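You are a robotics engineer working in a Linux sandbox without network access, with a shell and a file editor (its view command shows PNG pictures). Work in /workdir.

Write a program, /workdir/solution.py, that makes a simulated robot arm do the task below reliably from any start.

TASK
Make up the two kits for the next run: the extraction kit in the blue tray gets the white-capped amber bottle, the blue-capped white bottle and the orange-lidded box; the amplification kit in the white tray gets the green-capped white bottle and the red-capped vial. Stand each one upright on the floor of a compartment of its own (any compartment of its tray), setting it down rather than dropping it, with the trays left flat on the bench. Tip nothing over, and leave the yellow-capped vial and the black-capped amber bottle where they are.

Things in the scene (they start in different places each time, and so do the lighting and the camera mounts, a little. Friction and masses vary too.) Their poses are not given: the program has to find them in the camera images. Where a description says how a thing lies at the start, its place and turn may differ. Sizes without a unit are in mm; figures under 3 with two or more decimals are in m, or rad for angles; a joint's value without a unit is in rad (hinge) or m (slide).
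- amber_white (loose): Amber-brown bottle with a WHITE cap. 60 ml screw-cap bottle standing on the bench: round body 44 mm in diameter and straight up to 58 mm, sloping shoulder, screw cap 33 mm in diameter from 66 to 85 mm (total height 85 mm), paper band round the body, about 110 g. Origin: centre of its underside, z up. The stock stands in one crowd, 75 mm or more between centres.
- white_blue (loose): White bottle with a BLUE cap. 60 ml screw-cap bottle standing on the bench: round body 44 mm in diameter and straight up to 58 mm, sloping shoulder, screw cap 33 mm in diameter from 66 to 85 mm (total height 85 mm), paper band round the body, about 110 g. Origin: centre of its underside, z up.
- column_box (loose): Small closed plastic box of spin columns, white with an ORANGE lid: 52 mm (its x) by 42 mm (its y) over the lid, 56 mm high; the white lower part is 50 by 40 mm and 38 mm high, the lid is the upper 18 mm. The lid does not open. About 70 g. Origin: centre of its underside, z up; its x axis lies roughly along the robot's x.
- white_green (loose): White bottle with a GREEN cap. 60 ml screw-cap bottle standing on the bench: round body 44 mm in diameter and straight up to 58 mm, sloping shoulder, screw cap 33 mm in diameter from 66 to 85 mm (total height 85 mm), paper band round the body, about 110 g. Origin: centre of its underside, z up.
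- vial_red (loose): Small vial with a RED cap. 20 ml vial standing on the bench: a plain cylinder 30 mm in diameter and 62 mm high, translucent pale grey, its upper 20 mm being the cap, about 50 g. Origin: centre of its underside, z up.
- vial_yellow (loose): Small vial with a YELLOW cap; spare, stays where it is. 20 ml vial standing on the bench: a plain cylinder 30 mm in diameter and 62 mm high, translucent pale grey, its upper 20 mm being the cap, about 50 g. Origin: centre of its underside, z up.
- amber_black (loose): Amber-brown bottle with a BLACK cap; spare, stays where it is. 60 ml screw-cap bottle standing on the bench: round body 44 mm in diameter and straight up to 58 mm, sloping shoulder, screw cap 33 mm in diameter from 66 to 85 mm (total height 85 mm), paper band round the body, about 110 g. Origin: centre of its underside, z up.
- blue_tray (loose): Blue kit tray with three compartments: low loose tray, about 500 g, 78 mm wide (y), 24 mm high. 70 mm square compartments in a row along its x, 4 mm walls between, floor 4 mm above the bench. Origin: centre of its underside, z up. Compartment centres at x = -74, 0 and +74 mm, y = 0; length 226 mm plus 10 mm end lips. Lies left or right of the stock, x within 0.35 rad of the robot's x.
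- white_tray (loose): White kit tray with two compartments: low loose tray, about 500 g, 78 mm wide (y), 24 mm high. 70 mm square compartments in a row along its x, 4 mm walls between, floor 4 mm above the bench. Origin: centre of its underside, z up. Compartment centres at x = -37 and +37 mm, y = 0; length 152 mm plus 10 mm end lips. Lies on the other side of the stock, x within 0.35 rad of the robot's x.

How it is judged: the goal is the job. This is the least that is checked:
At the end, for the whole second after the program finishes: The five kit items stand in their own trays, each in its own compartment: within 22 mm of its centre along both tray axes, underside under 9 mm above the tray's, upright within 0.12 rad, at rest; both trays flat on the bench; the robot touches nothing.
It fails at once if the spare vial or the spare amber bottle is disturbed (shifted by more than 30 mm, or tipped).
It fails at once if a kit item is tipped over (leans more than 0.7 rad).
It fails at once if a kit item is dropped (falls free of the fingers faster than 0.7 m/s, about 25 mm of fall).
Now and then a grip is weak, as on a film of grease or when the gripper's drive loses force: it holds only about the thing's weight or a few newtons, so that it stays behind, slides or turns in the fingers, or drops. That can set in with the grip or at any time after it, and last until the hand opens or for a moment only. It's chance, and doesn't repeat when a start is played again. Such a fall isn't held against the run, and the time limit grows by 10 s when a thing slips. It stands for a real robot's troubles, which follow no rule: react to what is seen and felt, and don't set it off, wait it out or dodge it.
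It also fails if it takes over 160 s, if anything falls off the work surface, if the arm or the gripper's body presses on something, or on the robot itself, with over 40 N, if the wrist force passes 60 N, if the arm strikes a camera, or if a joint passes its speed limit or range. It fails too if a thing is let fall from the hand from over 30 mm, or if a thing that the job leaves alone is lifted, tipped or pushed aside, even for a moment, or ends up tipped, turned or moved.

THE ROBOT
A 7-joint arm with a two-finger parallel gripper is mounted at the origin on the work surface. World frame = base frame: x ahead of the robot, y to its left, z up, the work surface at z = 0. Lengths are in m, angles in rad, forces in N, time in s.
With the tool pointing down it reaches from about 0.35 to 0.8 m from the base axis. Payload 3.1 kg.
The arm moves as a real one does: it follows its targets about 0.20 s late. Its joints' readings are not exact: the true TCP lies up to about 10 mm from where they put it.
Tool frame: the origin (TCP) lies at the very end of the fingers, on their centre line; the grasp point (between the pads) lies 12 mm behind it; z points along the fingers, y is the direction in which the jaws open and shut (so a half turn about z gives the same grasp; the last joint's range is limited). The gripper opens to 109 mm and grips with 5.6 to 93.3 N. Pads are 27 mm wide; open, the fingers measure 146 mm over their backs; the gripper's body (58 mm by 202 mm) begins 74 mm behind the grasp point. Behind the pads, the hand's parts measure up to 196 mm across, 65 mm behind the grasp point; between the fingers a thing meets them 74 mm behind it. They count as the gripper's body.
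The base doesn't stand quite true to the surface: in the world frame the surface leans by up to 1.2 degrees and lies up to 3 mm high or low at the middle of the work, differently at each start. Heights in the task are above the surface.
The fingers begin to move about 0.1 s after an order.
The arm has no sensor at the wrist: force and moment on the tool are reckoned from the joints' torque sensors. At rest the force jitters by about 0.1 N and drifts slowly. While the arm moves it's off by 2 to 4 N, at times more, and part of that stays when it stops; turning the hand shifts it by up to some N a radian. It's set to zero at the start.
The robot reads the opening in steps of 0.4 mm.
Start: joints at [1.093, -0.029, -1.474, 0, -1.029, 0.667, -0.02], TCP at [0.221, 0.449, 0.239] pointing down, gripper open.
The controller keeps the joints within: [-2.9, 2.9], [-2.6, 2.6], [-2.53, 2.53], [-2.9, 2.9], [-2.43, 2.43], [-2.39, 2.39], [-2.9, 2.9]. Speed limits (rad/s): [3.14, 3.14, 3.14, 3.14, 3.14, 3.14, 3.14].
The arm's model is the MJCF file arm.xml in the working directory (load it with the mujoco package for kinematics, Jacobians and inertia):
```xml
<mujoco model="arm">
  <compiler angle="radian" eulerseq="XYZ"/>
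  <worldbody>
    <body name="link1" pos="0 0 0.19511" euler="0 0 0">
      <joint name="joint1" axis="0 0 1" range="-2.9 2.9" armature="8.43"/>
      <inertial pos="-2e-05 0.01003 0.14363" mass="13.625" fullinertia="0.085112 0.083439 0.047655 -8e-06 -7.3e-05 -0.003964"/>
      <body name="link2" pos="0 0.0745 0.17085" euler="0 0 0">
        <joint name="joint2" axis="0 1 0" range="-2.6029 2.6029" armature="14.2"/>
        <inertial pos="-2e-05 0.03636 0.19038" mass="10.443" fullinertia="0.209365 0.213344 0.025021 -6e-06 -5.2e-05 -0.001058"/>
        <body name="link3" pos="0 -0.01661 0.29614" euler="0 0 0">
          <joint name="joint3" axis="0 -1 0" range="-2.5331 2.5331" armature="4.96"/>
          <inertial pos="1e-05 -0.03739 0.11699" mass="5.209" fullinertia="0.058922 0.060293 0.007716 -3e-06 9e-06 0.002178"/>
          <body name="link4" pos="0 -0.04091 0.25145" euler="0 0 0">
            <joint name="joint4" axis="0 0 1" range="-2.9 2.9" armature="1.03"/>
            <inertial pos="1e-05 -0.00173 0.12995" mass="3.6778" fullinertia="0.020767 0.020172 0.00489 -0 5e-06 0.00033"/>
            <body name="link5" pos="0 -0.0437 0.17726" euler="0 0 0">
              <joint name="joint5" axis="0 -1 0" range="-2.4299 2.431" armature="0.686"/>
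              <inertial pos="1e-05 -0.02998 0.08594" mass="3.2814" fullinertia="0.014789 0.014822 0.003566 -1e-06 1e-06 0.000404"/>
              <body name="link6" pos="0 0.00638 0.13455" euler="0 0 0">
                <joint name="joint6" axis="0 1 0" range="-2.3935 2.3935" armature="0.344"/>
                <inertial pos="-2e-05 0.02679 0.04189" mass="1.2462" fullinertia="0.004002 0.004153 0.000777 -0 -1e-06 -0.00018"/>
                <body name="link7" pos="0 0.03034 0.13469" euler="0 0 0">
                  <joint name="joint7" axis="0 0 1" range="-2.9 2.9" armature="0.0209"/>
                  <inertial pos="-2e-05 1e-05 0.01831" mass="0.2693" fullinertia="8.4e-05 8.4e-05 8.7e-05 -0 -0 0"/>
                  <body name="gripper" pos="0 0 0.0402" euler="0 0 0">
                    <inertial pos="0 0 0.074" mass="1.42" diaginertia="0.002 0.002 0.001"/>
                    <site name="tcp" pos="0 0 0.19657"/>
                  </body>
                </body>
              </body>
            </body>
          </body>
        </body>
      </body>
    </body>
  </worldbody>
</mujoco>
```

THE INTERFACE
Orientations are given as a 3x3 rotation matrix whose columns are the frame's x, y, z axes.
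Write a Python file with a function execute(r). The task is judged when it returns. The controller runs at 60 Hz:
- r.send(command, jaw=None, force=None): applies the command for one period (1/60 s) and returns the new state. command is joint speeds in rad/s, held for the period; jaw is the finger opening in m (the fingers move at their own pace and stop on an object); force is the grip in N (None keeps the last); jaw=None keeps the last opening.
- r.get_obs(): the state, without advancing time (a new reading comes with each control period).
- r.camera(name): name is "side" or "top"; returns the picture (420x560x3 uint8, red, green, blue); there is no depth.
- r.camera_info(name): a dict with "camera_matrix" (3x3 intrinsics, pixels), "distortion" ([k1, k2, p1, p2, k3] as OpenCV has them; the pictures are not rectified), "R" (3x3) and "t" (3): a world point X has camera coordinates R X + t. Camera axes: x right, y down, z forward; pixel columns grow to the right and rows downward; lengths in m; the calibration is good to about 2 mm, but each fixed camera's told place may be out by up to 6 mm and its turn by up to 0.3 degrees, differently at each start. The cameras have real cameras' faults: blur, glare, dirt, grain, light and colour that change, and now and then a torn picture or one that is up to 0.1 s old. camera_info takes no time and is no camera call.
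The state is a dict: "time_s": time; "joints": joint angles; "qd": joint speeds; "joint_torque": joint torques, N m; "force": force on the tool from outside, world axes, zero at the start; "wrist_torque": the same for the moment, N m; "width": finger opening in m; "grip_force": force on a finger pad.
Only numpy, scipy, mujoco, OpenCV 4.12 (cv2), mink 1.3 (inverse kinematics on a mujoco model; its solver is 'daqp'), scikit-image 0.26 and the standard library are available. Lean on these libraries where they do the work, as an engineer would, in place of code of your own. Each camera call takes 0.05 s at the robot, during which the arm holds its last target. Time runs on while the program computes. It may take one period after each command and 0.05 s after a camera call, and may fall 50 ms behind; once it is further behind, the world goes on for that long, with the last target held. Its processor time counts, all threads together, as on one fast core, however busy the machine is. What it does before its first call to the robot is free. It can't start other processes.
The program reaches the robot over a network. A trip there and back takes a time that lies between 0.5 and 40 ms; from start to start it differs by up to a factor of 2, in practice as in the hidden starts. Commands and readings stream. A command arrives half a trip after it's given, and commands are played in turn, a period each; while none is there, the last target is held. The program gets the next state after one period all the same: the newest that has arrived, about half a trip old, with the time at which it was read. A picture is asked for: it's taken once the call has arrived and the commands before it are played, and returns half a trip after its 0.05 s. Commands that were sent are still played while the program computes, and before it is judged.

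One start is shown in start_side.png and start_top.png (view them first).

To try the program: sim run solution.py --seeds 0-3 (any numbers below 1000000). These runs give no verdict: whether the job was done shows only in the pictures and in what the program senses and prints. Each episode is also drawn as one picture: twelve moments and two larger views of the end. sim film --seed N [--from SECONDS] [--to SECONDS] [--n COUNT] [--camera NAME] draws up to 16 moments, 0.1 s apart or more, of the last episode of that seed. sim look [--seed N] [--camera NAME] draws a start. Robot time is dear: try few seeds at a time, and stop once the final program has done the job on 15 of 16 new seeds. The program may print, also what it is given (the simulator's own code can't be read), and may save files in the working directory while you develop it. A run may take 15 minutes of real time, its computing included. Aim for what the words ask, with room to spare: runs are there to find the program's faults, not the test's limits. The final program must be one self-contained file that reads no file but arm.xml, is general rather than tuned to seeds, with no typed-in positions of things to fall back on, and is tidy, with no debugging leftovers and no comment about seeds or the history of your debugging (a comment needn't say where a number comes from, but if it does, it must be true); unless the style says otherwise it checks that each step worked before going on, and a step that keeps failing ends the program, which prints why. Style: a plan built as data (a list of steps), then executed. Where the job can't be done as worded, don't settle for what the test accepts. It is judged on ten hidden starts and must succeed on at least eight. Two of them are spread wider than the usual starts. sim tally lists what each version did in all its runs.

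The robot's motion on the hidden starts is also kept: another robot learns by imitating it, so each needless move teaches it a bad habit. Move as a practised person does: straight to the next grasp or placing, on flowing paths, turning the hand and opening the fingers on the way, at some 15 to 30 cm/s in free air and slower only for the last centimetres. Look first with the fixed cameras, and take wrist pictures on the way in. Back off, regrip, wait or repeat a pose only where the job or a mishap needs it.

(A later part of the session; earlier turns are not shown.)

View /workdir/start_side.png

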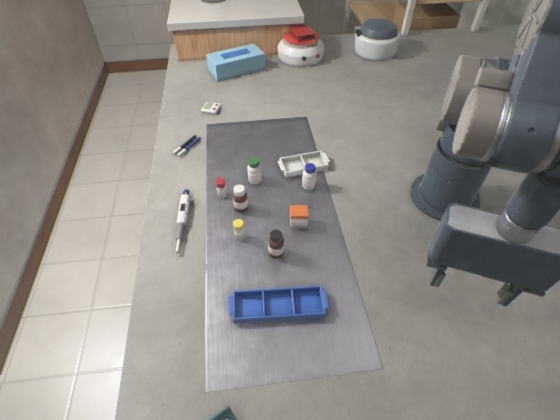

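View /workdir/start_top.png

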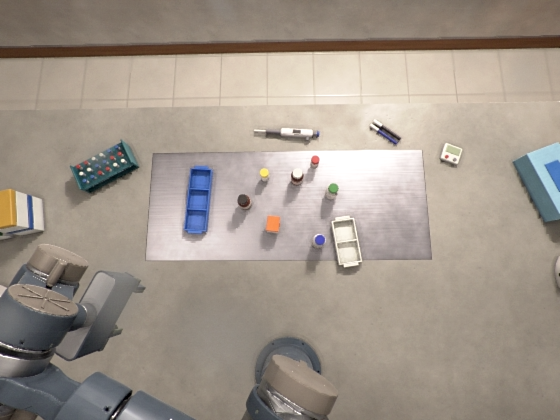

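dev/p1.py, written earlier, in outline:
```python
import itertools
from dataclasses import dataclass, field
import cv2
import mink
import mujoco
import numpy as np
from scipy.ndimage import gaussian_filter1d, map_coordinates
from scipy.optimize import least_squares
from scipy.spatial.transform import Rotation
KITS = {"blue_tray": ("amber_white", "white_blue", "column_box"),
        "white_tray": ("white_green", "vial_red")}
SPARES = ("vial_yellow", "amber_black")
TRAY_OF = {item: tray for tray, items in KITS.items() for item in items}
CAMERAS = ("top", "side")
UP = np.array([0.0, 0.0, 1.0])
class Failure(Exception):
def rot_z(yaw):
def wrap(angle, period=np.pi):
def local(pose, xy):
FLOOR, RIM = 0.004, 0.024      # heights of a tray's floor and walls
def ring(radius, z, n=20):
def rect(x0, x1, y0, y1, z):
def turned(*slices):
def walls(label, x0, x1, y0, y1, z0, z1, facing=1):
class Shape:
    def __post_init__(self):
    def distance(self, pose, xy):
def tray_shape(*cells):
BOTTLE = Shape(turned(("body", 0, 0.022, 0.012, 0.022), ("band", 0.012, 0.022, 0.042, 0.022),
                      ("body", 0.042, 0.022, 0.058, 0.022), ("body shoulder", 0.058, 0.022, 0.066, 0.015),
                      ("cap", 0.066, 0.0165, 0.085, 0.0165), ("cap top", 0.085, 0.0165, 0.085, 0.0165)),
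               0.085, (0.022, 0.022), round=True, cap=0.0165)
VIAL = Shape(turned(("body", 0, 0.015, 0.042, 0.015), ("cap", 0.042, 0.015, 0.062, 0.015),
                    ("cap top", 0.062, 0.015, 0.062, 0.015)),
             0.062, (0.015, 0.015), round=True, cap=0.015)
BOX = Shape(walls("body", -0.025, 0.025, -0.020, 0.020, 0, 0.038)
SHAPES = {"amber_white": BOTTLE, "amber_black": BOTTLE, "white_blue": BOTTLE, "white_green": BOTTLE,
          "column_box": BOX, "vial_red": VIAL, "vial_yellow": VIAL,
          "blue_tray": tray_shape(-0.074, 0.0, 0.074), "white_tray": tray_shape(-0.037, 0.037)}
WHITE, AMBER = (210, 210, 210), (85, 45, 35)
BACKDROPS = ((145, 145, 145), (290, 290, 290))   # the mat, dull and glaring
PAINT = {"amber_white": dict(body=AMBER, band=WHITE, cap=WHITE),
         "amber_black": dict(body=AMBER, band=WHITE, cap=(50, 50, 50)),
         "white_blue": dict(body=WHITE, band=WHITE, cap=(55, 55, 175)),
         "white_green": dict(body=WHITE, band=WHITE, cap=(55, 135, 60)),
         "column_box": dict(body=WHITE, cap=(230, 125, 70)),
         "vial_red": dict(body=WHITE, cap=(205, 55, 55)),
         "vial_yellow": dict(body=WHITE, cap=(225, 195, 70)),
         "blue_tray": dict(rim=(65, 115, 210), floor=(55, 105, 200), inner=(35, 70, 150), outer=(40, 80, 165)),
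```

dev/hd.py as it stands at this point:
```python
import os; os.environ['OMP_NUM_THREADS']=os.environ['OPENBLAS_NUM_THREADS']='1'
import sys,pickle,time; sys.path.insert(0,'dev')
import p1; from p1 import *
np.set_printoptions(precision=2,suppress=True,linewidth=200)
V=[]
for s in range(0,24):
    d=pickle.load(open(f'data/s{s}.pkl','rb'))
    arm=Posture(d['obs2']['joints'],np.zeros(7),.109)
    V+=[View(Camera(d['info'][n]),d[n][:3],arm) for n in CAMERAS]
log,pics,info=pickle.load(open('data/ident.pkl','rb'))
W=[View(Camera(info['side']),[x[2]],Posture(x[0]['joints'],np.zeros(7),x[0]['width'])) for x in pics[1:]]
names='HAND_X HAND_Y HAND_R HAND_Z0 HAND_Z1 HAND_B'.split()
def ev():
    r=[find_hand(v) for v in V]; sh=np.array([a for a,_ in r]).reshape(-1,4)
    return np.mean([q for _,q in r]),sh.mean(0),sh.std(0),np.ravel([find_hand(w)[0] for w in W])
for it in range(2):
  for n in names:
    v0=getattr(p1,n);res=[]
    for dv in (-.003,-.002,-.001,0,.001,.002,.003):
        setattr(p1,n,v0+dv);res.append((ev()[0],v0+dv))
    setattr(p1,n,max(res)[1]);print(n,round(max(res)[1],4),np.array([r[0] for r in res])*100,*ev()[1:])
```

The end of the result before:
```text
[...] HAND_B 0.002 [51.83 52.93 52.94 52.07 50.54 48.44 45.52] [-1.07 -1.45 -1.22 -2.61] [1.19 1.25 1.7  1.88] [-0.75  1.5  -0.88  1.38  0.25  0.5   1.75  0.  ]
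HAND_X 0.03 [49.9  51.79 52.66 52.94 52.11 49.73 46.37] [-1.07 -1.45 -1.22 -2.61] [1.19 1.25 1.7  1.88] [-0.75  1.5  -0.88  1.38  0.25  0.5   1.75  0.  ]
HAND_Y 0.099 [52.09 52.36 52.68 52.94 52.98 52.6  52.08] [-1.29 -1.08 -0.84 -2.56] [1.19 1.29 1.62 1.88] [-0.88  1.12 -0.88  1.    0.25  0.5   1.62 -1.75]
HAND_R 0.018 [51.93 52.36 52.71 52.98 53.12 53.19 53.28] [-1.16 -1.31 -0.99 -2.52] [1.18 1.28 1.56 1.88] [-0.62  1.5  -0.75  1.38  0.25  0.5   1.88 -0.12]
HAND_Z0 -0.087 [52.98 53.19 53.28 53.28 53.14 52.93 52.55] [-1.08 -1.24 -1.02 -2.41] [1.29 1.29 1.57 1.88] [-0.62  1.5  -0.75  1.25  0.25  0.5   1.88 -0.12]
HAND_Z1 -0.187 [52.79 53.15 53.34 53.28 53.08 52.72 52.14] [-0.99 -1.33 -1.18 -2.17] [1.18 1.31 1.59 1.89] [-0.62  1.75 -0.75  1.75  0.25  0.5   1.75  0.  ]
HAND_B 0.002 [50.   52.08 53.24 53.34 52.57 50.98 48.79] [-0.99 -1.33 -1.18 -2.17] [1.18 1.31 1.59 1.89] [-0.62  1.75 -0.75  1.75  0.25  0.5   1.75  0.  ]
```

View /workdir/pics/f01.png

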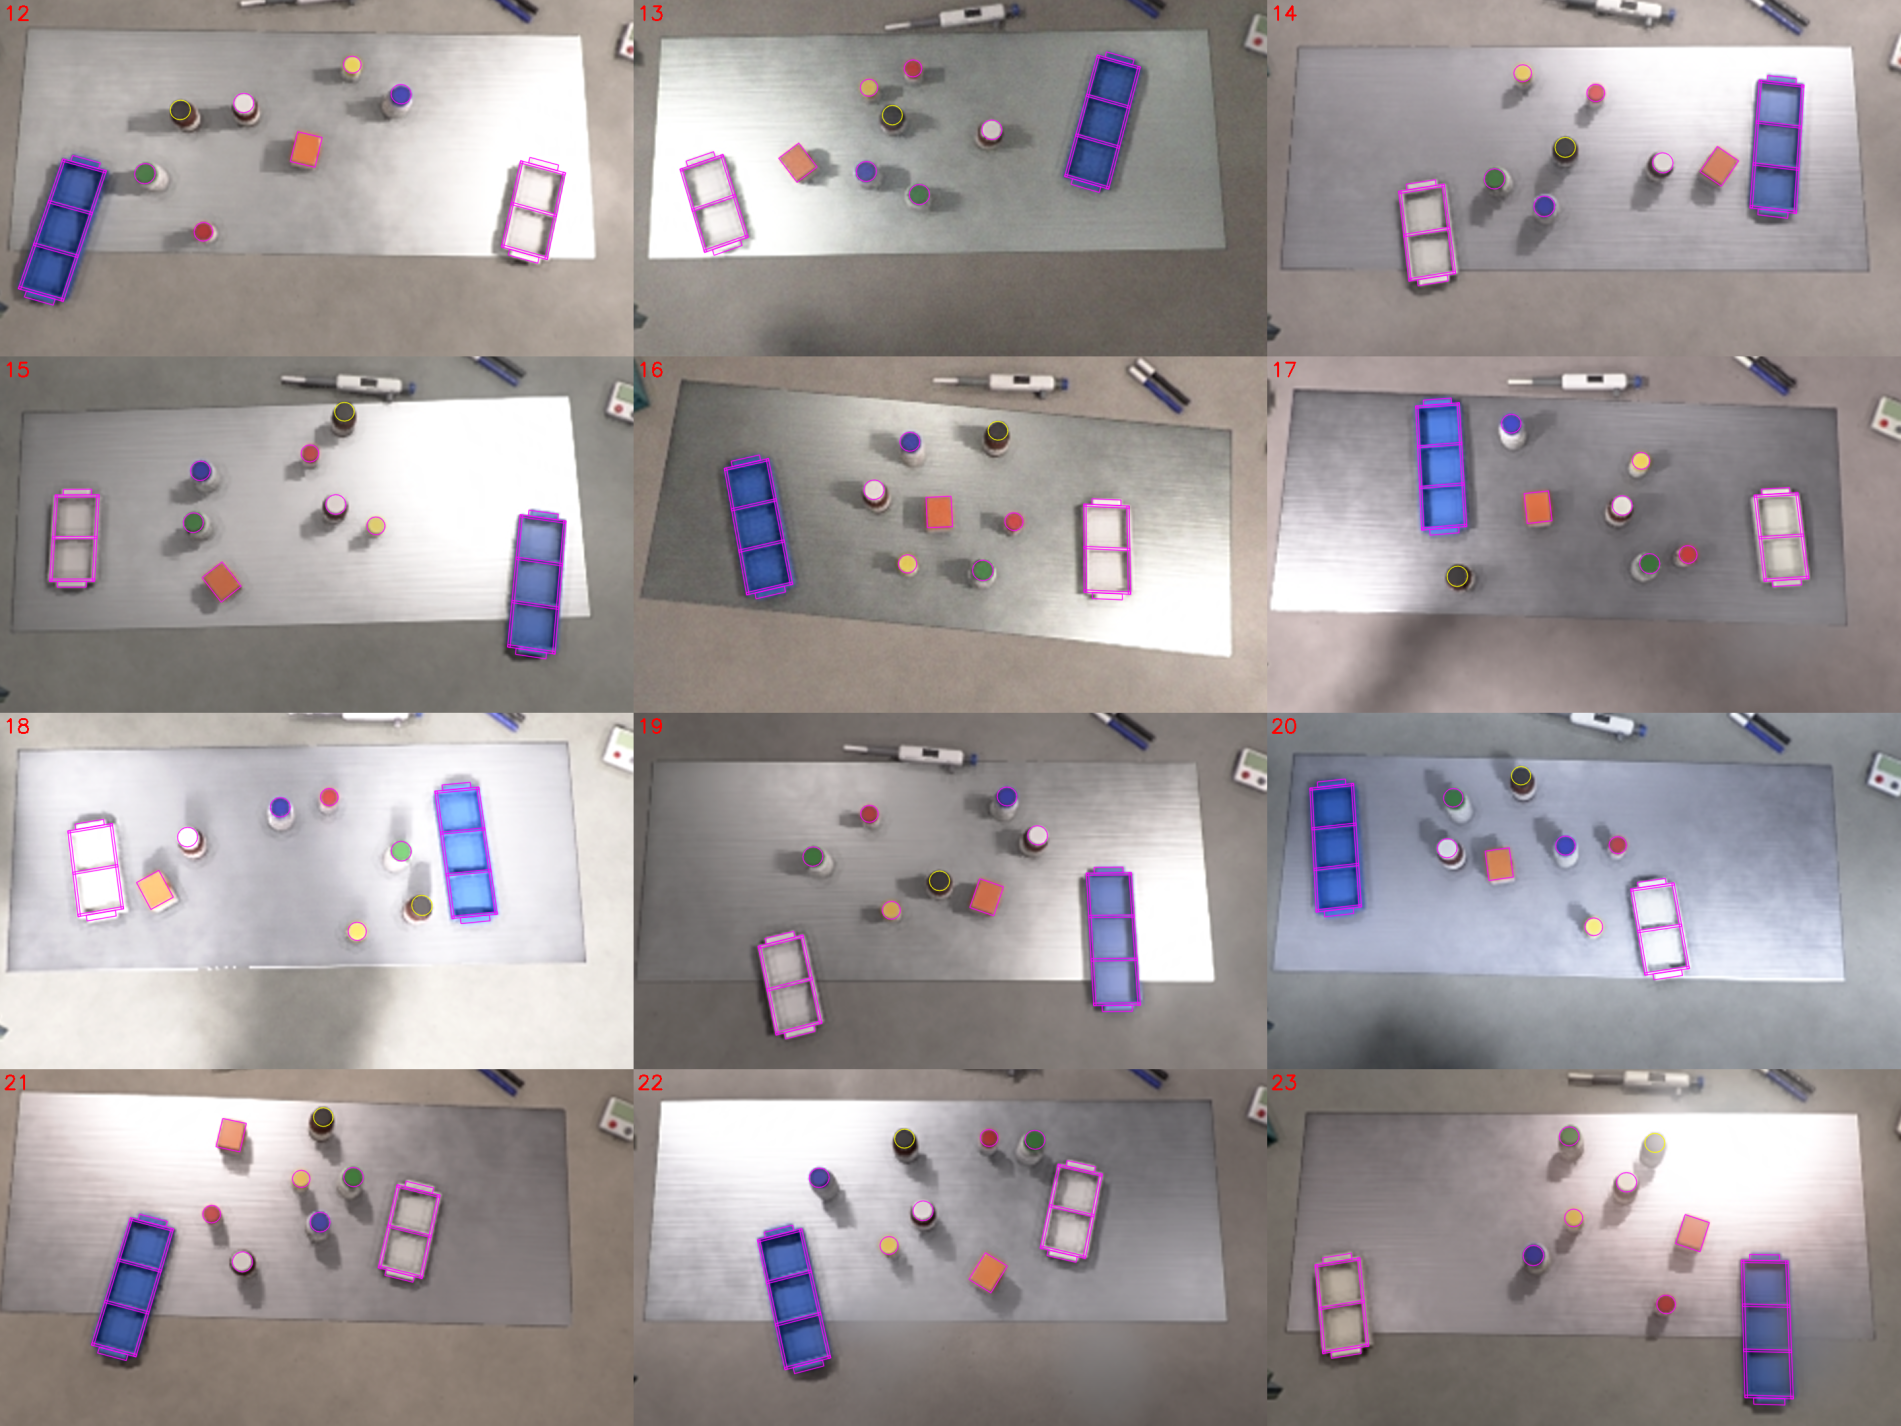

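```bash
cd /workdir; sed -i 's/^HAND_X,HAND_Y,HAND_R,HAND_Z0,HAND_Z1,HAND_B=.*/HAND_X,HAND_Y,HAND_R,HAND_Z0,HAND_Z1,HAND_B=0.030,0.100,0.016,-0.091,-0.191,0.002/' dev/p1.py
cat dev/p1.py > dev/touch.py; cat >> dev/touch.py <<'E'
import pickle
def execute(r):
    m=MODEL
    cams=[Camera(r.camera_info(c)) for c in CAMERAS]
    fr=[[r.camera(c) for i in range(3)] for c in CAMERAS]; o=r.get_obs()
    rec=dict(info={c:r.camera_info(c) for c in CAMERAS},top=fr[0],side=fr[1],obs2=o,pics=[],touch=[])
    arm=Posture(o['joints'],np.zeros(7),.109)
    S=Scene(cams);S.survey([View(c,f,arm) for c,f in zip(cams,fr)])
    q=np.array([1.093, -0.029, -1.474, 0, -1.029, 0.667, -0.02]); cfg=mink.Configuration(m,q.copy())
    T=mink.FrameTask('tcp','site',1.0,1.0); P=mink.PostureTask(m,1e-2); P.set_target(q)
    def pose(): 
        t=cfg.get_transform_frame_to_world('tcp','site'); return t.translation().copy(),t.rotation().as_matrix()
    def step(p,R,**k):
        T.set_target(mink.SE3.from_rotation_and_translation(mink.SO3.from_matrix(R),p))
        v=mink.solve_ik(cfg,[T,P],1/60,'daqp',1e-6); cfg.integrate_inplace(v,1/60)
        return r.send(v,**k)
    def go(p1,yaw,Tm,**k):
        p0,R0=pose(); R1=rot_z(yaw)@np.diag([1.,-1,-1])
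        w=Rotation.from_matrix(R1@R0.T).as_rotvec(); n=int(Tm*60)
        for i in range(1,n+1):
            s=i/n; s=s**3*(10-15*s+6*s*s); step(p0+s*(np.array(p1)-p0),Rotation.from_rotvec(w*s).as_matrix()@R0,**k)
    def hold(n,**k):
        p,R=pose()
        for i in range(n): o=step(p,R,**k)
        return o
    def snap(): rec['pics'].append((r.get_obs(),r.camera('top'),r.camera('side')))
    pt=Patch(WORK,(.13,.33)); d=np.min([SHAPES[n].distance(p,pt.xy) for n,p in S.pose.items()],0)
    for goal,yaw in (((.62,.25),np.pi),((.44,0),np.pi*1.4),((.62,-.25),np.pi*1.2)):
        xy=pt.best(np.where(d>.05,-np.linalg.norm(pt.xy-goal,axis=-1),-9))[0]
        go([*xy,.14],yaw,1.8,jaw=0.012,force=20); z=S.bench.level(xy)
        go([*xy,z+.02],yaw,.9); f0=hold(25)['force'][2]; snap()
        p,R=pose()
        for i in range(200):
            p[2]-=.015/60; o=step(p,R)
            if o['force'][2]-f0>5: break
        rec['touch'].append(o); a=Posture(o['joints'],np.zeros(7),0); print(a.tcp,(a.tcp[2]-z)*1000)
        go([*xy,p[2]+.01],yaw,.1); go([*xy,.14],yaw,.8)
    n=int(abs(hash(rec['info']['top']['t'].tobytes()))%1e6)
    pickle.dump(rec,open(f'/workdir/data/touch_{n}.pkl','wb'));print(n)
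E
sim run dev/touch.py --seeds 0-5
cat > dev/ta.py <<'E'
import os; os.environ['OMP_NUM_THREADS']=os.environ['OPENBLAS_NUM_THREADS']='1'
import sys,pickle,glob; sys.path.insert(0,'dev')
from p1 import *
np.set_printoptions(precision=1,suppress=True,linewidth=200)
for f in sorted(glob.glob('data/touch_*')):
    d=pickle.load(open(f,'rb'));cams=[Camera(d['info'][c]) for c in CAMERAS]
    arm=Posture(d['obs2']['joints'],np.zeros(7),.109)
    views=[View(c,d[n],arm) for c,n in zip(cams,CAMERAS)]
    S=Scene(cams);S.PRIOR=S.PRIOR.copy();S.PRIOR[-7:]=float(sys.argv[1]);S.survey(views)
    print(f,S.errors[:3]*1000,[find_hand(v)[0] for v in views],arm.jacobian@S.joint_offsets*1000)
    for (o,t,s),o2 in zip(d['pics'],d['touch']):
        a=Posture(o['joints'],np.zeros(7),o['width']);v=View(cams[1],[s],a);sh,q=find_hand(v)
        a2=Posture(o2['joints'],np.zeros(7),0)
        Jp=(cams[1].project(a.body+1e-3*np.eye(3))-cams[1].project(a.body)).T
        dz=(S.bench.level(a2.tcp[:2])-a2.tcp[2])*1000
        print('   ',a.tcp*1000,sh,round(q,2),'true-fk z',round(dz,1),'xy given z',np.linalg.solve(Jp[:,:2],sh-Jp[:,2]*dz), 'z if y=0',np.linalg.solve(Jp[:,[0,2]],sh))
E
python dev/ta.py 0.0005
```

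```text
seed 0: ran (17.17 s, 0.39 s of it while the program computed)
  peaks (forces smoothed over 0.04 s; joint_speed as a share of its limit): {'wrist_N': 15.27, 'joint_speed': 0.53}
  printed:
    [0.61777819 0.24852477 0.01286985] 8.867090757818687
    [0.43910975 0.00162983 0.00790636] 7.800162328313446
    [ 0.63309469 -0.22050458  0.00746675] 10.314458910080191
    909312
seed 1: ran (17.72 s, 0.43 s of it while the program computed)
  peaks (forces smoothed over 0.04 s; joint_speed as a share of its limit): {'wrist_N': 13.89, 'joint_speed': 0.54}
  printed:
    [0.6474038  0.27529839 0.00529973] 9.891184396144507
    [ 0.43913176 -0.00436494  0.00651626] 3.7689746919272604
    [ 0.61826885 -0.15757693  0.00556558] 5.708690227472451
    663808
seed 2: ran (17.82 s, 0.46 s of it while the program computed)
  peaks (forces smoothed over 0.04 s; joint_speed as a share of its limit): {'wrist_N': 16.39, 'joint_speed': 0.53}
  printed:
    [0.62371669 0.24851772 0.01079263] 9.022296701713513
    [0.43910408 0.00162582 0.00435567] 5.663862780059887
    [ 0.61822413 -0.24746982  0.00356791] 3.711140114004312
    681792
seed 3: ran (17.77 s, 0.38 s of it while the program computed)
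  peaks (forces smoothed over 0.04 s; joint_speed as a share of its limit): {'wrist_N': 16.03, 'joint_speed': 0.53}
  printed:
    [0.6651897  0.26935751 0.00984533] 10.625706340570959
    [0.43910832 0.00163601 0.00131909] 3.813795151903629
    [ 0.61823653 -0.2474688   0.00545698] 3.411331885899822
    12800
seed 4: ran (17.05 s, 0.33 s of it while the program computed)
  peaks (forces smoothed over 0.04 s; joint_speed as a share of its limit): {'wrist_N': 14.39, 'joint_speed': 0.52}
  printed:
    [0.6177645  0.24849014 0.0083214 ] 11.251178282907686
    [0.43908706 0.0105743  0.00915575] 6.733941798342897
    [ 0.61822302 -0.24743352  0.01010699] 9.762472795293785
    732288
seed 5: ran (17.78 s, 0.46 s of it while the program computed)
  peaks (forces smoothed over 0.04 s; joint_speed as a share of its limit): {'wrist_N': 15.84, 'joint_speed': 0.55}
  printed:
    [0.59684934 0.29042121 0.01166107] 7.551303890132907
    [0.43910928 0.0016094  0.00437849] 6.0981739919109526
    [ 0.60039326 -0.24148313  0.00212924] 5.06539758668146
    935360
seed 0 drawn, picture: /workdir/pics/film_31_0.png
seed 1 drawn, picture: /workdir/pics/film_31_1.png
seed 2 drawn, picture: /workdir/pics/film_31_2.png
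seed 3 drawn, picture: /workdir/pics/film_31_3.png
seed 4 drawn, picture: /workdir/pics/film_31_4.png
seed 5 drawn, picture: /workdir/pics/film_31_5.png
6 run
data/touch_12800.pkl [-1.7 15.9 -8.5] [array([-0.1, -0.9]), array([ 0.4, -0.2])] [0.  0.  0.1]
    [666.4 269.8  20.7] [ 0.9 -1.2] 0.46 true-fk z -12.0 xy given z [ -1.4 -11.1] z if y=0 [-2.5  4.7]
    [439.8   0.6  18.7] [ 2.1 -1. ] 0.41 true-fk z -4.8 xy given z [-7.8 -8. ] z if y=0 [-6.  3.]
    [ 619.1 -248.5   23.6] [ 1.8 -1.1] 0.37 true-fk z -4.0 xy given z [ -5.9 -10.5] z if y=0 [-5.9  3.7]
data/touch_663808.pkl [ -0.5 -22.9  -9.5] [array([-0.4,  0. ]), array([-0.1, -0.1])] [0.  0.  0.1]
    [648.6 275.8  17. ] [ 2.5 -0.5] 0.51 true-fk z -10.6 xy given z [-5.8 -7.5] z if y=0 [-5.8  0.8]
    [439.8  -5.4  23.9] [2.2 0.8] 0.47 true-fk z -4.4 xy given z [-6.9 -0.7] z if y=0 [-6.7 -3.8]
    [ 619.1 -158.7   21.4] [2.2 2.2] 0.45 true-fk z -6.1 xy given z [-6.1  4. ] z if y=0 [-6.2 -9.4]
data/touch_681792.pkl [-0.1 11.3  3.2] [array([ 0.1, -0.5]), array([0., 0.])] [ 0.1 -0.  -0. ]
    [624.8 249.   23.3] [0.2 0.2] 0.33 true-fk z -9.2 xy given z [-0.4 -5.4] z if y=0 [-0.5 -1.1]
    [439.8   0.6  19.9] [1.2 0.2] 0.42 true-fk z -5.7 xy given z [-4.7 -4.3] z if y=0 [-3.7 -1.3]
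    [ 619.1 -248.5   21.4] [ 1.1 -0.2] 0.36 true-fk z -3.7 xy given z [-3.6 -5.8] z if y=0 [-3.7  0.7]
data/touch_732288.pkl [ -0.  -20.9  -6.7] [array([ 0.1, -0.2]), array([-0.5, -0.2])] [ 0. -0.  0.]
    [618.9 248.9  18.7] [ 2.6 -0.1] 0.58 true-fk z -11.4 xy given z [-6.2 -7.9] z if y=0 [-6.2 -0.3]
    [439.8   9.6  23.5] [2.5 0.4] 0.5 true-fk z -6.9 xy given z [-8.4 -5. ] z if y=0 [-7.2 -2.1]
    [ 619.1 -248.5   21.9] [2.4 2. ] 0.58 true-fk z -9.9 xy given z [-7.2 -2.2] z if y=0 [-7.2 -8.3]
data/touch_909312.pkl [ 0.2  1.4 14.4] [array([ 0. , -0.1]), array([-0.5, -0.2])] [ 0. -0. -0.]
    [618.9 248.9  25.5] [ 2.6 -0.2] 0.57 true-fk z -9.0 xy given z [-6.2 -6. ] z if y=0 [-6.2 -0. ]
    [439.8   0.7  21.3] [ 2.5 -0.2] 0.5 true-fk z -7.8 xy given z [-9.  -7.9] z if y=0 [-7.1  0.2]
    [ 634.1 -221.5   18.8] [2.1 1.6] 0.43 true-fk z -10.3 xy given z [-6.1 -4.2] z if y=0 [-6.2 -7. ]
data/touch_935360.pkl [-0.8 12.4 12.9] [array([ 0. , -0.1]), array([-0.1, -0.4])] [ 0. -0.  0.]
    [597.9 290.9  25.6] [ 2.  -0.8] 0.52 true-fk z -8.1 xy given z [-5.1 -6. ] z if y=0 [-4.7  2. ]
    [439.8   0.6  19.5] [1.5 0.5] 0.57 true-fk z -6.5 xy given z [-5.4 -3.6] z if y=0 [-4.5 -2.8]
    [ 601.2 -242.6   18.6] [2.  1.1] 0.5 true-fk z -5.4 xy given z [-6.  -0.1] z if y=0 [-6.  -5.3]
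```

```bash
cd /workdir; cat > dev/tb.py <<'E'
import os; os.environ['OMP_NUM_THREADS']=os.environ['OPENBLAS_NUM_THREADS']='1'
import sys,pickle,glob; sys.path.insert(0,'dev')
from p1 import *
np.set_printoptions(precision=3,suppress=True,linewidth=200)
def tile(v,K=5,S=(96,120)):
    a=v.arm;p,R=a.tcp,a.R; c=v.camera.project(p-R[:,2]*.11)
    im=cv2.resize((255*(v.image.clip(0,255)/255)**.7).astype(np.uint8)[...,::-1],None,fx=K,fy=K,interpolation=cv2.INTER_CUBIC)
    for pts in (hand_outline(0,HAND_Z0),hand_outline(HAND_B,HAND_Z1),rect(-.0135,.0135,-.0245,.0245,0)):
        uv=(v.camera.project(pts@R.T+p)+.5)*K-.5
        cv2.polylines(im,[cv2.convexHull((uv*16).astype(np.int32))],True,(255,0,255),1,cv2.LINE_AA,4)
    return cv2.getRectSubPix(im,(S[0]*K,S[1]*K),tuple(c*K))
rows=[]
for f in sorted(glob.glob('data/touch_*'))[3:]:
    d=pickle.load(open(f,'rb'));cams=[Camera(d['info'][c]) for c in CAMERAS]
    arm=Posture(d['obs2']['joints'],np.zeros(7),.109)
    S=Scene(cams);S.PRIOR=S.PRIOR.copy();S.PRIOR[-7:]=.0005;S.survey([View(c,d[n],arm) for c,n in zip(cams,CAMERAS)])
    row=[]
    print(d['obs2']['joints'],d['obs2']['joint_torque'])
    for (o,t,s) in d['pics']:
        a=Posture(o['joints'],np.zeros(7),o['width']);row.append(tile(View(cams[1],[s],a)));print(o['joints'],o['joint_torque'])
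    o,t,s=d['pics'][2];row.append(tile(View(cams[0],[t],a)))
    rows.append(np.hstack(row))
cv2.imwrite('pics/z.png',np.vstack(rows))
E
python dev/tb.py
```

View /workdir/pics/z.png

```text
[ 1.093 -0.022 -1.475  0.002 -1.032  0.667 -0.02 ] [ -0.42  -49.106  52.978  -2.724   3.82   -0.108  -0.014]
[ 0.368  0.624 -1.197 -0.    -0.702  0.617  0.368] [ -5.436 -77.272  43.855  -2.939   3.99    0.011   0.258]
[-0.    -0.03  -1.932 -0.001 -0.916  0.322 -1.256] [  4.42  -36.628  41.495  -3.874   2.514  -0.197   0.068]
[-0.397  0.621 -1.196 -0.    -0.704  0.62  -1.024] [ -1.052 -78.211  45.21   -3.35    4.878  -0.607   0.093]
[ 1.093 -0.022 -1.487  0.001 -1.032  0.667 -0.02 ] [ -0.163 -49.932  49.863  -2.787   4.156  -0.497  -0.075]
[ 0.368  0.616 -1.194 -0.    -0.706  0.624  0.368] [ -2.157 -78.648  44.919  -1.174   4.468  -0.283   0.29 ]
[-0.021 -0.026 -1.934 -0.    -0.913  0.32  -1.276] [  3.417 -38.158  43.003  -4.484   3.797  -1.15    0.143]
[-0.351  0.638 -1.18  -0.    -0.697  0.625 -0.979] [ -0.789 -79.129  44.917  -2.854   4.68   -0.481   0.193]
[ 1.093 -0.022 -1.487  0.001 -1.032  0.667 -0.02 ] [  0.158 -50.246  49.634  -2.498   3.894  -0.372  -0.21 ]
[ 0.438  0.61  -1.202 -0.    -0.708  0.62   0.438] [ -3.62  -77.175  44.047  -1.054   4.452  -0.387   0.151]
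[-0.021 -0.023 -1.935 -0.001 -0.911  0.318 -1.276] [  4.106 -37.509  41.867  -3.584   3.193  -0.733  -0.046]
[-0.399  0.57  -1.267 -0.    -0.721  0.582 -1.027] [  0.079 -74.313  43.396  -2.716   3.736   0.148   0.157]
```

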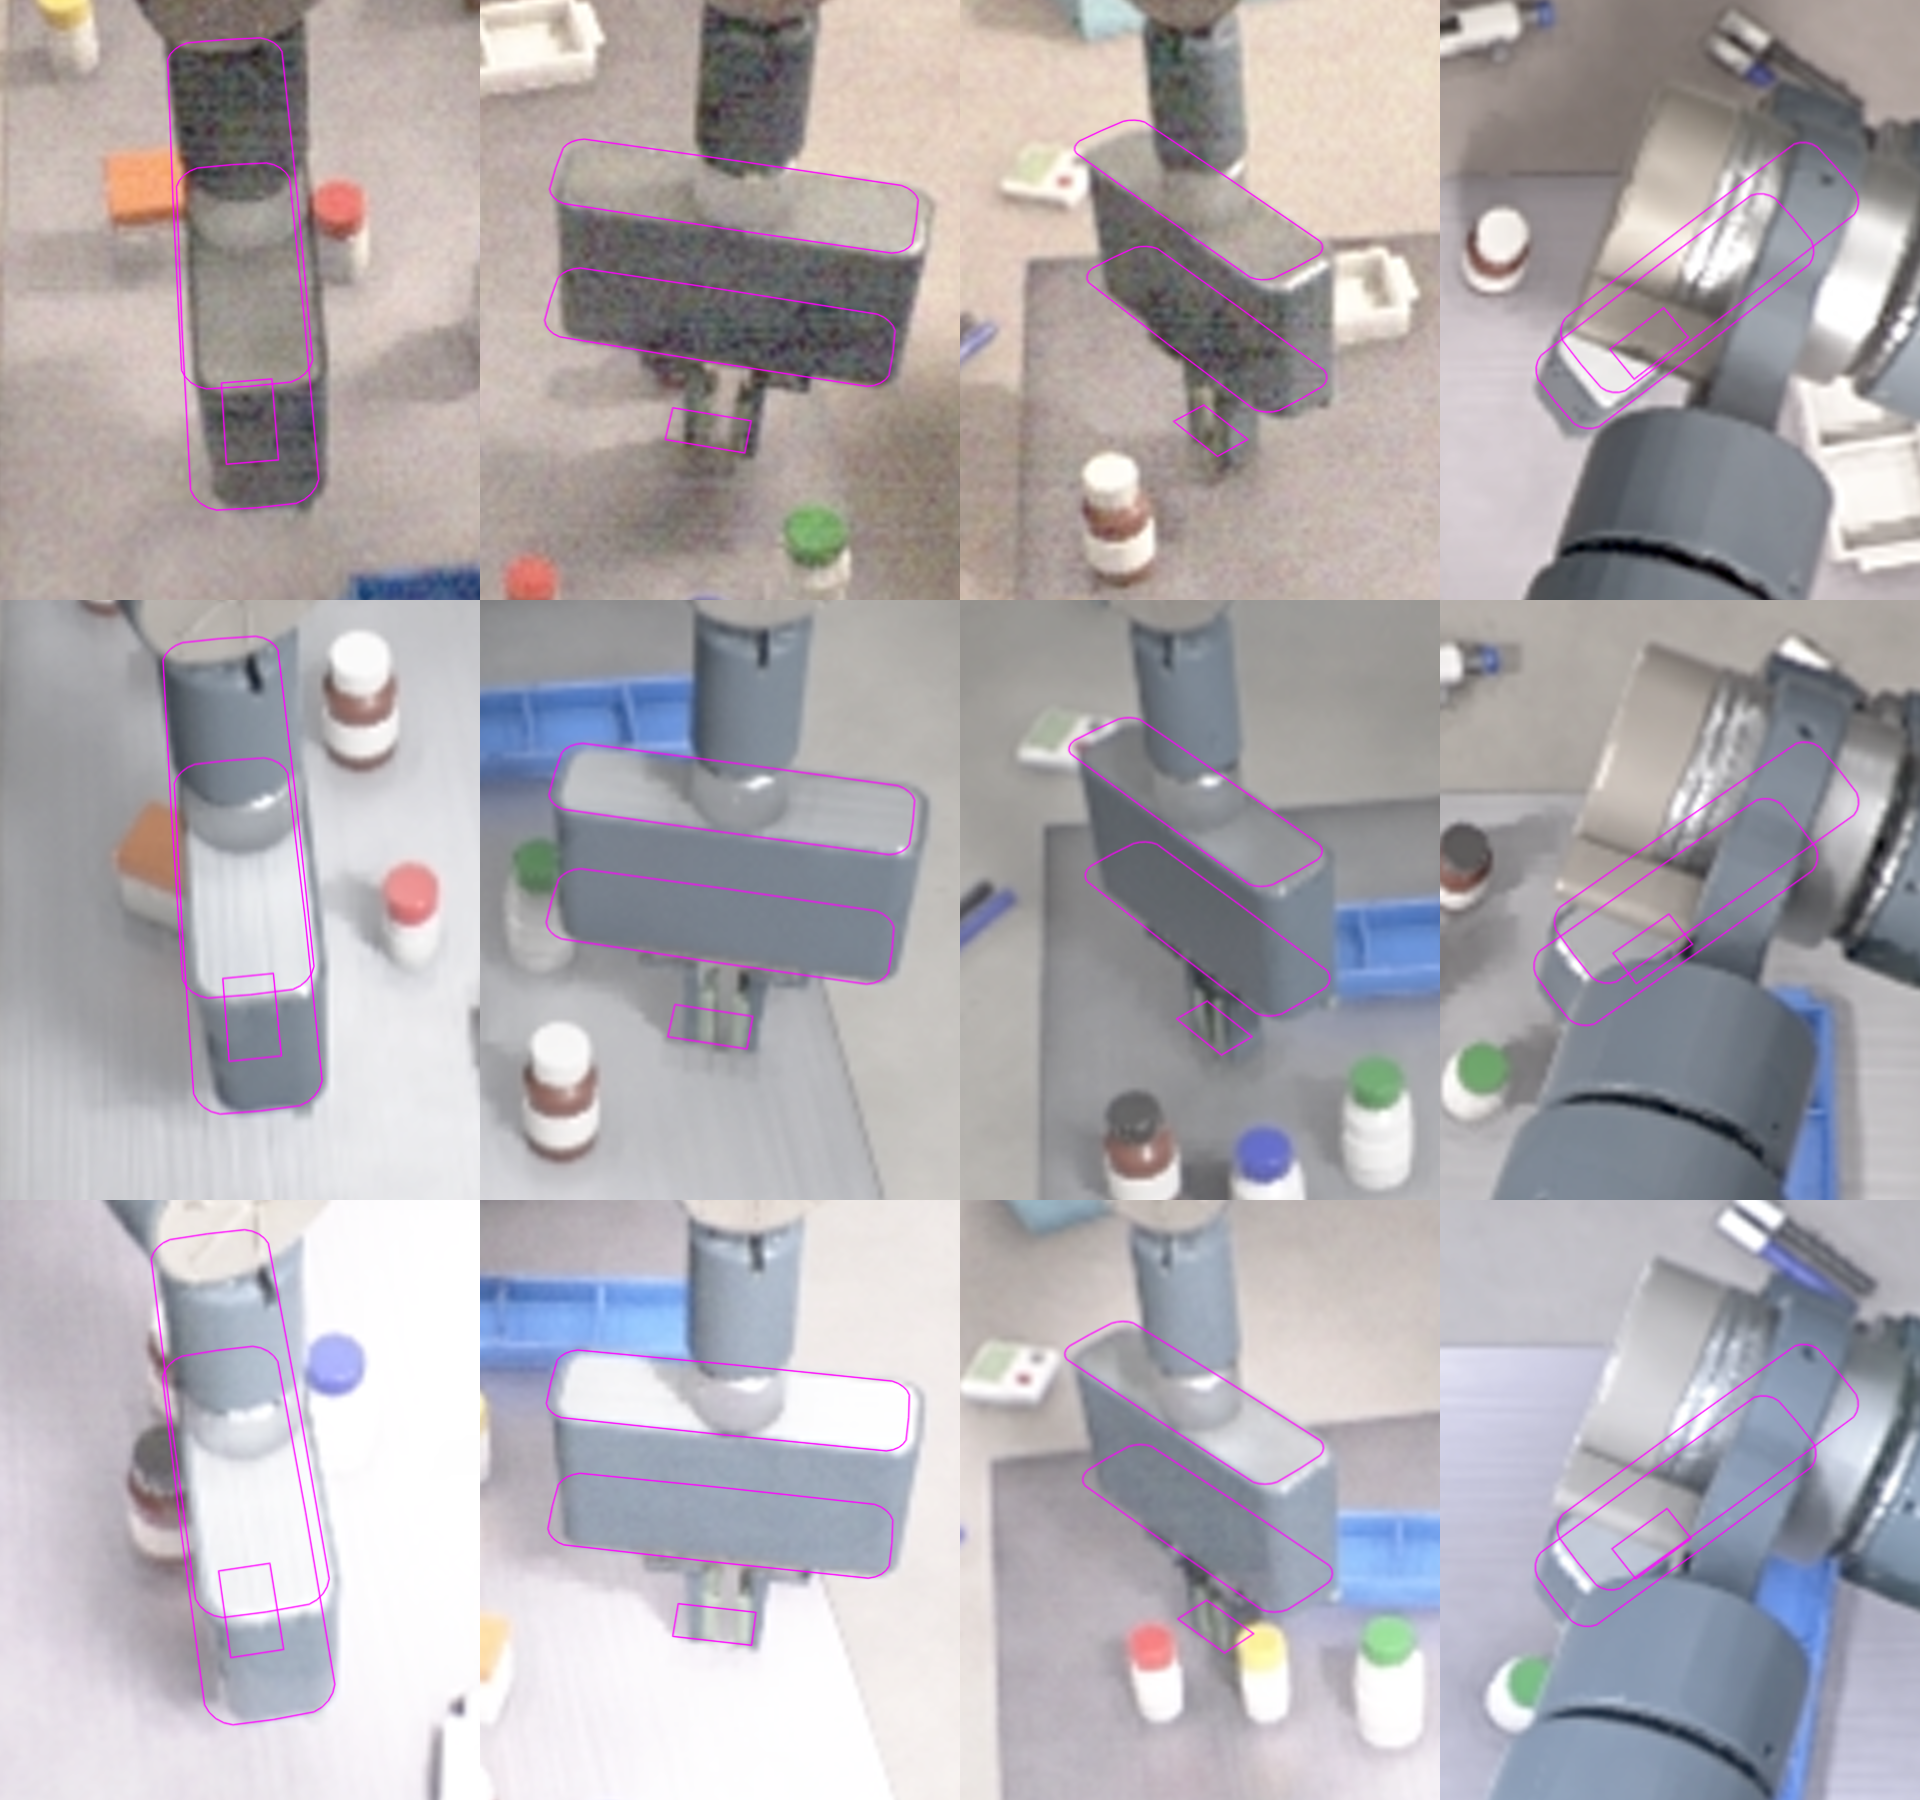

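```bash
cd /workdir; python - <<'E'
s=open('dev/touch.py').read()
i=s.index('    pt=Patch(WORK,(.13,.33))'); j=s.index('    n=int(abs(hash')
s=s[:i]+'''    c=np.array([.55,.12,.17]); yaw=np.pi*1.45
    hold(60); snap()
    go(c,yaw,2.0,jaw=.05); hold(30); snap()
    for dv in np.array([[0,-1,0],[0,1,0],[0,0,-1],[0,0,1],[1,0,0],[-1,0,0],[0,0,1]])*.05:
        go(c+dv,yaw,.5); go(c,yaw,.6); hold(30); snap()
    hold(90); snap()
'''+s[j:].replace('touch_','dir_')
open('dev/dirs.py','w').write(s)
E
sim run dev/dirs.py --seeds 0-1
cat > dev/tc.py <<'E'
import os; os.environ['OMP_NUM_THREADS']=os.environ['OPENBLAS_NUM_THREADS']='1'
import sys,pickle,glob; sys.path.insert(0,'dev')
from p1 import *
np.set_printoptions(precision=2,suppress=True,linewidth=200)
for f in sorted(glob.glob('data/dir_*')):
    d=pickle.load(open(f,'rb'));cams=[Camera(d['info'][c]) for c in CAMERAS]
    arm=Posture(d['obs2']['joints'],np.zeros(7),.109)
    S=Scene(cams);S.PRIOR=S.PRIOR.copy();S.PRIOR[-7:]=.0005;S.survey([View(c,d[n],arm) for c,n in zip(cams,CAMERAS)])
    ref=None
    for nm,(o,t,s) in zip('start first from-y from+y from-z from+z from+x from-x from+z wait'.split(),d['pics']):
        a=Posture(o['joints'],np.zeros(7),o['width']);v=View(cams[1],[s],a);sh,q=find_hand(v)
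        vt=View(cams[0],[t],a);w=cams[0].project(a.tcp+[0,0,.4]).astype(int)
        ts=None
        if nm=='first': ref=vt.grey[w[1]-25:w[1]+25,w[0]-40:w[0]+40].copy();w0=w
        if ref is not None:
            M=np.eye(2,3,dtype=np.float32);M[:,2]=w0-[40,25]
            ts=cv2.findTransformECC(ref,vt.grey,M,cv2.MOTION_TRANSLATION)[1][:,2]-(w0-[40,25])
        else: ts=find_hand(vt)[0]
        print(nm,a.tcp*1000,'side',sh,round(q,2),'top',ts,o['joints']*100,o['joint_torque'][:5])
E
python dev/tc.py
```

```text
seed 0: ran (19.24 s, 0.42 s of it while the program computed)
  peaks (forces smoothed over 0.04 s; joint_speed as a share of its limit): {'wrist_N': 2.09, 'joint_speed': 0.36}
  printed:
    270784
seed 1: ran (19.01 s, 0.18 s of it while the program computed)
  peaks (forces smoothed over 0.04 s; joint_speed as a share of its limit): {'wrist_N': 2.12, 'joint_speed': 0.36}
  printed:
    549376
seed 0 drawn, picture: /workdir/pics/film_33_0.png
seed 1 drawn, picture: /workdir/pics/film_33_1.png
2 run
start [217.01 442.41 228.48] side [-0.5  -0.25] 0.48 top [0. 0.] [ 109.3    -2.17 -148.65    0.15 -103.16   66.71   -2.  ] [  0.13 -50.06  49.5   -2.51   3.43]
first [549.02 121.13 170.04] side [2.   0.88] 0.5 top [0.   0.01] [  19.95   18.12 -140.78   -0.01  -91.29   64.02 -121.47] [ -5.84 -56.17  54.44  -5.07   5.9 ]
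from-y [549.35 120.19 169.96] side [2. 1.] 0.5 top [ 0.54 -0.13] [  19.77   18.16 -140.75   -0.01  -91.28   64.02 -121.5 ] [  3.36 -55.82  54.2   -3.3    5.68]
from+y [549.28 121.05 169.86] side [2.   0.75] 0.51 top [-0.04 -0.11] [  19.96   18.22 -140.72   -0.06  -91.25   64.03 -121.47] [ -5.58 -69.37  47.13  -3.11   2.97]
from-z [549.11 120.31 169.22] side [2.   0.75] 0.5 top [ 0.5  -0.06] [  19.81   18.26 -140.8    -0.02  -91.25   64.   -121.5 ] [  1.53 -69.4   54.05  -1.86   3.23]
from+z [549.51 120.58 170.4 ] side [2. 1.] 0.52 top [ 0.31 -0.23] [  19.84   18.15 -140.68   -0.02  -91.28   64.05 -121.5 ] [ -2.73 -57.81  47.59  -2.83   6.19]
from+x [549.58 120.57 169.62] side [2.   0.88] 0.5 top [ 0.41 -0.25] [  19.84   18.31 -140.66   -0.02  -91.23   64.04 -121.49] [  3.   -68.94  46.73  -3.45   2.92]
from-x [549.06 120.79 170.24] side [2.   0.88] 0.5 top [0.18 0.07] [  19.9    18.05 -140.81   -0.02  -91.3    64.01 -121.47] [ -5.   -55.73  54.48  -3.85   6.11]
from+z [549.59 120.36 170.4 ] side [2. 1.] 0.5 top [ 0.42 -0.23] [  19.8    18.15 -140.68   -0.02  -91.28   64.05 -121.5 ] [  0.12 -57.51  47.35  -5.36   6.13]
wait [549.28 120.9  169.97] side [2.   0.88] 0.5 top [-0.01 -0.02] [  19.95   18.15 -140.77   -0.07  -91.26   64.01 -121.39] [  2.98 -55.98  47.58  -4.95   4.69]
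start [216.9  442.4  228.56] side [-0.25 -0.12] 0.55 top [-0.25  0.  ] [ 109.31   -2.19 -148.65    0.15 -103.17   66.72   -2.  ] [ -0.97 -48.42  48.8   -3.04   3.37]
first [549.03 121.09 170.04] side [1.5  1.25] 0.49 top [-0.01  0.03] [  19.95   18.12 -140.78   -0.02  -91.29   64.02 -121.47] [ -5.93 -55.19  53.85  -4.72   5.  ]
from-y [549.36 120.18 169.96] side [1.62 1.38] 0.5 top [ 0.5  -0.02] [  19.77   18.16 -140.75   -0.01  -91.28   64.02 -121.5 ] [  3.79 -53.85  53.    -2.94   5.08]
from+y [549.27 121.07 169.85] side [1.62 1.25] 0.5 top [-0.12 -0.06] [  19.96   18.22 -140.72   -0.05  -91.26   64.03 -121.47] [ -5.34 -67.47  46.36  -3.05   2.85]
from-z [549.13 120.31 169.23] side [1.62 1.25] 0.52 top [0.45 0.03] [  19.81   18.26 -140.8    -0.02  -91.25   64.   -121.5 ] [  1.71 -68.03  52.98  -1.66   2.26]
from+z [549.53 120.6  170.4 ] side [1.62 1.25] 0.49 top [ 0.26 -0.11] [  19.85   18.15 -140.68   -0.02  -91.28   64.04 -121.5 ] [ -2.8  -56.15  45.79  -2.34   4.67]
from+x [549.59 120.56 169.62] side [1.62 1.75] 0.5 top [ 0.34 -0.16] [  19.84   18.32 -140.66   -0.03  -91.23   64.04 -121.49] [  3.21 -66.91  45.58  -2.89   2.56]
from-x [549.06 120.78 170.24] side [1.5  1.25] 0.5 top [0.14 0.12] [  19.89   18.05 -140.81   -0.02  -91.3    64.01 -121.47] [ -5.39 -54.21  53.17  -3.68   4.93]
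from+z [549.57 120.35 170.39] side [1.62 1.38] 0.49 top [ 0.42 -0.1 ] [  19.8    18.15 -140.68   -0.03  -91.28   64.05 -121.5 ] [  0.73 -56.45  46.9   -4.35   5.55]
wait [549.27 120.98 169.97] side [1.62 1.75] 0.5 top [-0.01  0.02] [  19.95   18.15 -140.77   -0.06  -91.26   64.01 -121.39] [  3.27 -54.46  46.55  -4.58   3.98]
```

```bash
cd /workdir; cat > dev/td.py <<'E'
import os; os.environ['OMP_NUM_THREADS']=os.environ['OPENBLAS_NUM_THREADS']='1'
import sys,pickle,glob; sys.path.insert(0,'dev')
from p1 import *
np.set_printoptions(precision=2,suppress=True,linewidth=200)
D=mujoco.MjData(MODEL)
def grav(q): D.qpos[:]=q;D.qvel[:]=0;mujoco.mj_forward(MODEL,D);return D.qfrc_bias.copy()
Scene.measure_hand=lambda s,v:None
if not os.path.exists('data/td.pkl'):
  rows=[]
  for f in sorted(glob.glob('data/touch_*')+glob.glob('data/dir_*')+glob.glob('data/s*.pkl')):
    d=pickle.load(open(f,'rb'));cams=[Camera(d['info'][c]) for c in CAMERAS]
    q=d['obs2']['joints'];arm=Posture(q,np.zeros(7),.109);views=[View(c,d[n],arm) for c,n in zip(cams,CAMERAS)]
    S=Scene(cams);S.survey(views)
    L=[(q,v,'start') for v in views]
    for k,(o,t,s) in enumerate(d.get('pics',[])[:3]):
        if 'dir' in f and k!=1: continue
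        L.append((o['joints'],View(cams[1],[s],Posture(o['joints'],np.zeros(7),o['width'])),f'p{k}'+f[5]))
    for q,v,tag in L:
        a=v.arm;sh,_=find_hand(v);Jp=(v.camera.project(a.body+1e-3*np.eye(3))-v.camera.project(a.body)).T*1000
        for i in range(2): rows.append((tag+str(cams.index(v.camera))+'uv'[i],q,Jp[i]/np.linalg.norm(Jp[i]),sh[i]/np.linalg.norm(Jp[i]),a.jacobian,a.R,1))
    for k,o in enumerate(d.get('touch',[])):
        a=Posture(o['joints'],np.zeros(7),0);rows.append((f'touch{k}',o['joints'],UP,S.bench.level(a.tcp[:2])-a.tcp[2],a.jacobian,a.R,0))
  pickle.dump(rows,open('data/td.pkl','wb'))
rows=pickle.load(open('data/td.pkl','rb'))
tags=np.array([r[0] for r in rows]);y=np.array([r[3] for r in rows])*1000
for t in np.unique(tags):print(t,(tags==t).sum(),y[tags==t].mean().round(1),y[tags==t].std().round(1))
comp=np.array([1.44,1.44,2.5,5.2,7.4,7.4,7.4])*1e-4
def fit(name,f):
    A=np.array([f(*r) for r in rows])*1000;x=np.linalg.solve(A.T@A+np.eye(A.shape[1])*1,A.T@y);e=y-A@x
    print(name,x*1000,'rms',e.std().round(2),np.array([e[tags==t].mean() for t in np.unique(tags)]).round(1))
fit('sag+body',lambda t,q,n,m,J,R,b:np.r_[n@J@(-comp*grav(q)),b*n@R])
fit('sag(moved)+bodyz',lambda t,q,n,m,J,R,b:np.r_[n@J@(-comp*grav(q))*(t[:2]!='st'),b*n@R[:,2]])
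fit('dq+body',lambda t,q,n,m,J,R,b:np.r_[n@J,b*n@R[:,2]])
fit('sag+world+bodyz',lambda t,q,n,m,J,R,b:np.r_[n@J@(-comp*grav(q)),n,b*n@R[:,2]])
fit('dq+world+bodyz',lambda t,q,n,m,J,R,b:np.r_[n@J[:,:3],n,b*n@R[:,2]])
q0=np.array([1.093, -0.029, -1.474, 0, -1.029, 0.667, -0.02])
fit('scale+bodyz',lambda t,q,n,m,J,R,b:np.r_[n@J*(q-q0),b*n@R[:,2]])
fit('dq(moved)',lambda t,q,n,m,J,R,b:np.r_[n@J[:,:3]*(t[:2]!='st'),b*n@R[:,2]])
E
python dev/td.py
```

```text
p0t1u 6 2.3 2.8
p0t1v 6 -1.4 1.5
p1d1u 2 2.4 0.1
p1d1v 2 2.3 0.6
p1t1u 6 3.5 1.8
p1t1v 6 -0.1 1.8
p2t1u 6 4.1 2.0
p2t1v 6 1.7 3.2
start0u 32 -0.8 1.9
start0v 32 -2.4 1.6
start1u 32 -1.7 1.6
start1v 32 -1.0 1.9
touch0 6 -9.1 1.3
touch1 6 -5.3 1.6
touch2 6 -6.1 2.9
sag+body [599.52  -3.31  -2.18  -7.38] rms 2.09 [ 0.7  1.2  1.2  1.   1.4  0.   2.9 -0.5 -0.6 -0.6 -0.5 -0.2 -0.2 -0.7  2.3]
sag(moved)+bodyz [419.06  -1.3 ] rms 2.2 [-1.5 -2.7  0.   0.1  0.5 -1.4  0.2 -2.6 -0.2 -2.6 -2.2 -0.2 -2.9 -2.1 -0.2]
dq+body [  1.32  21.95  -0.65  -7.97  94.08 132.38   0.    -4.86] rms 2.05 [-0.6 -0.1  2.6  3.5  2.   0.8 -0.   0.  -0.5 -0.3 -0.3 -0.2 -1.5  0.7  1.6]
sag+world+bodyz [693.2    3.97   2.3    1.62  -7.42] rms 2.1 [ 0.2 -2.1  2.1  1.8  1.5  0.7  2.  -1.7 -0.3 -0.4 -0.5  0.3 -0.4 -1.6  2. ]
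dq+world+bodyz [ -1.81   5.96 -12.45   3.56   3.55   2.58  -8.58] rms 1.96 [ 0.1 -0.6  1.4  2.3 -1.1  0.4  0.6 -0.1 -0.2  0.1 -0.2 -0.1 -1.5  0.2  1.3]
scale+bodyz [    4.59    20.72    20.93 -4244.05   -30.55    25.14     0.      -1.91] rms 2.08 [-0.1 -1.4  2.3  3.7 -0.1 -0.7 -0.7 -0.1 -1.  -0.7 -0.4  0.7 -1.7 -0.6  1. ]
dq(moved) [-6.91  6.48 -5.36 -0.51] rms 2.15 [ 0.8 -0.1  1.6  1.   0.4 -1.  -1.3 -1.2 -0.6 -2.5 -1.9 -0.7 -2.1 -0.1  0.8]
```

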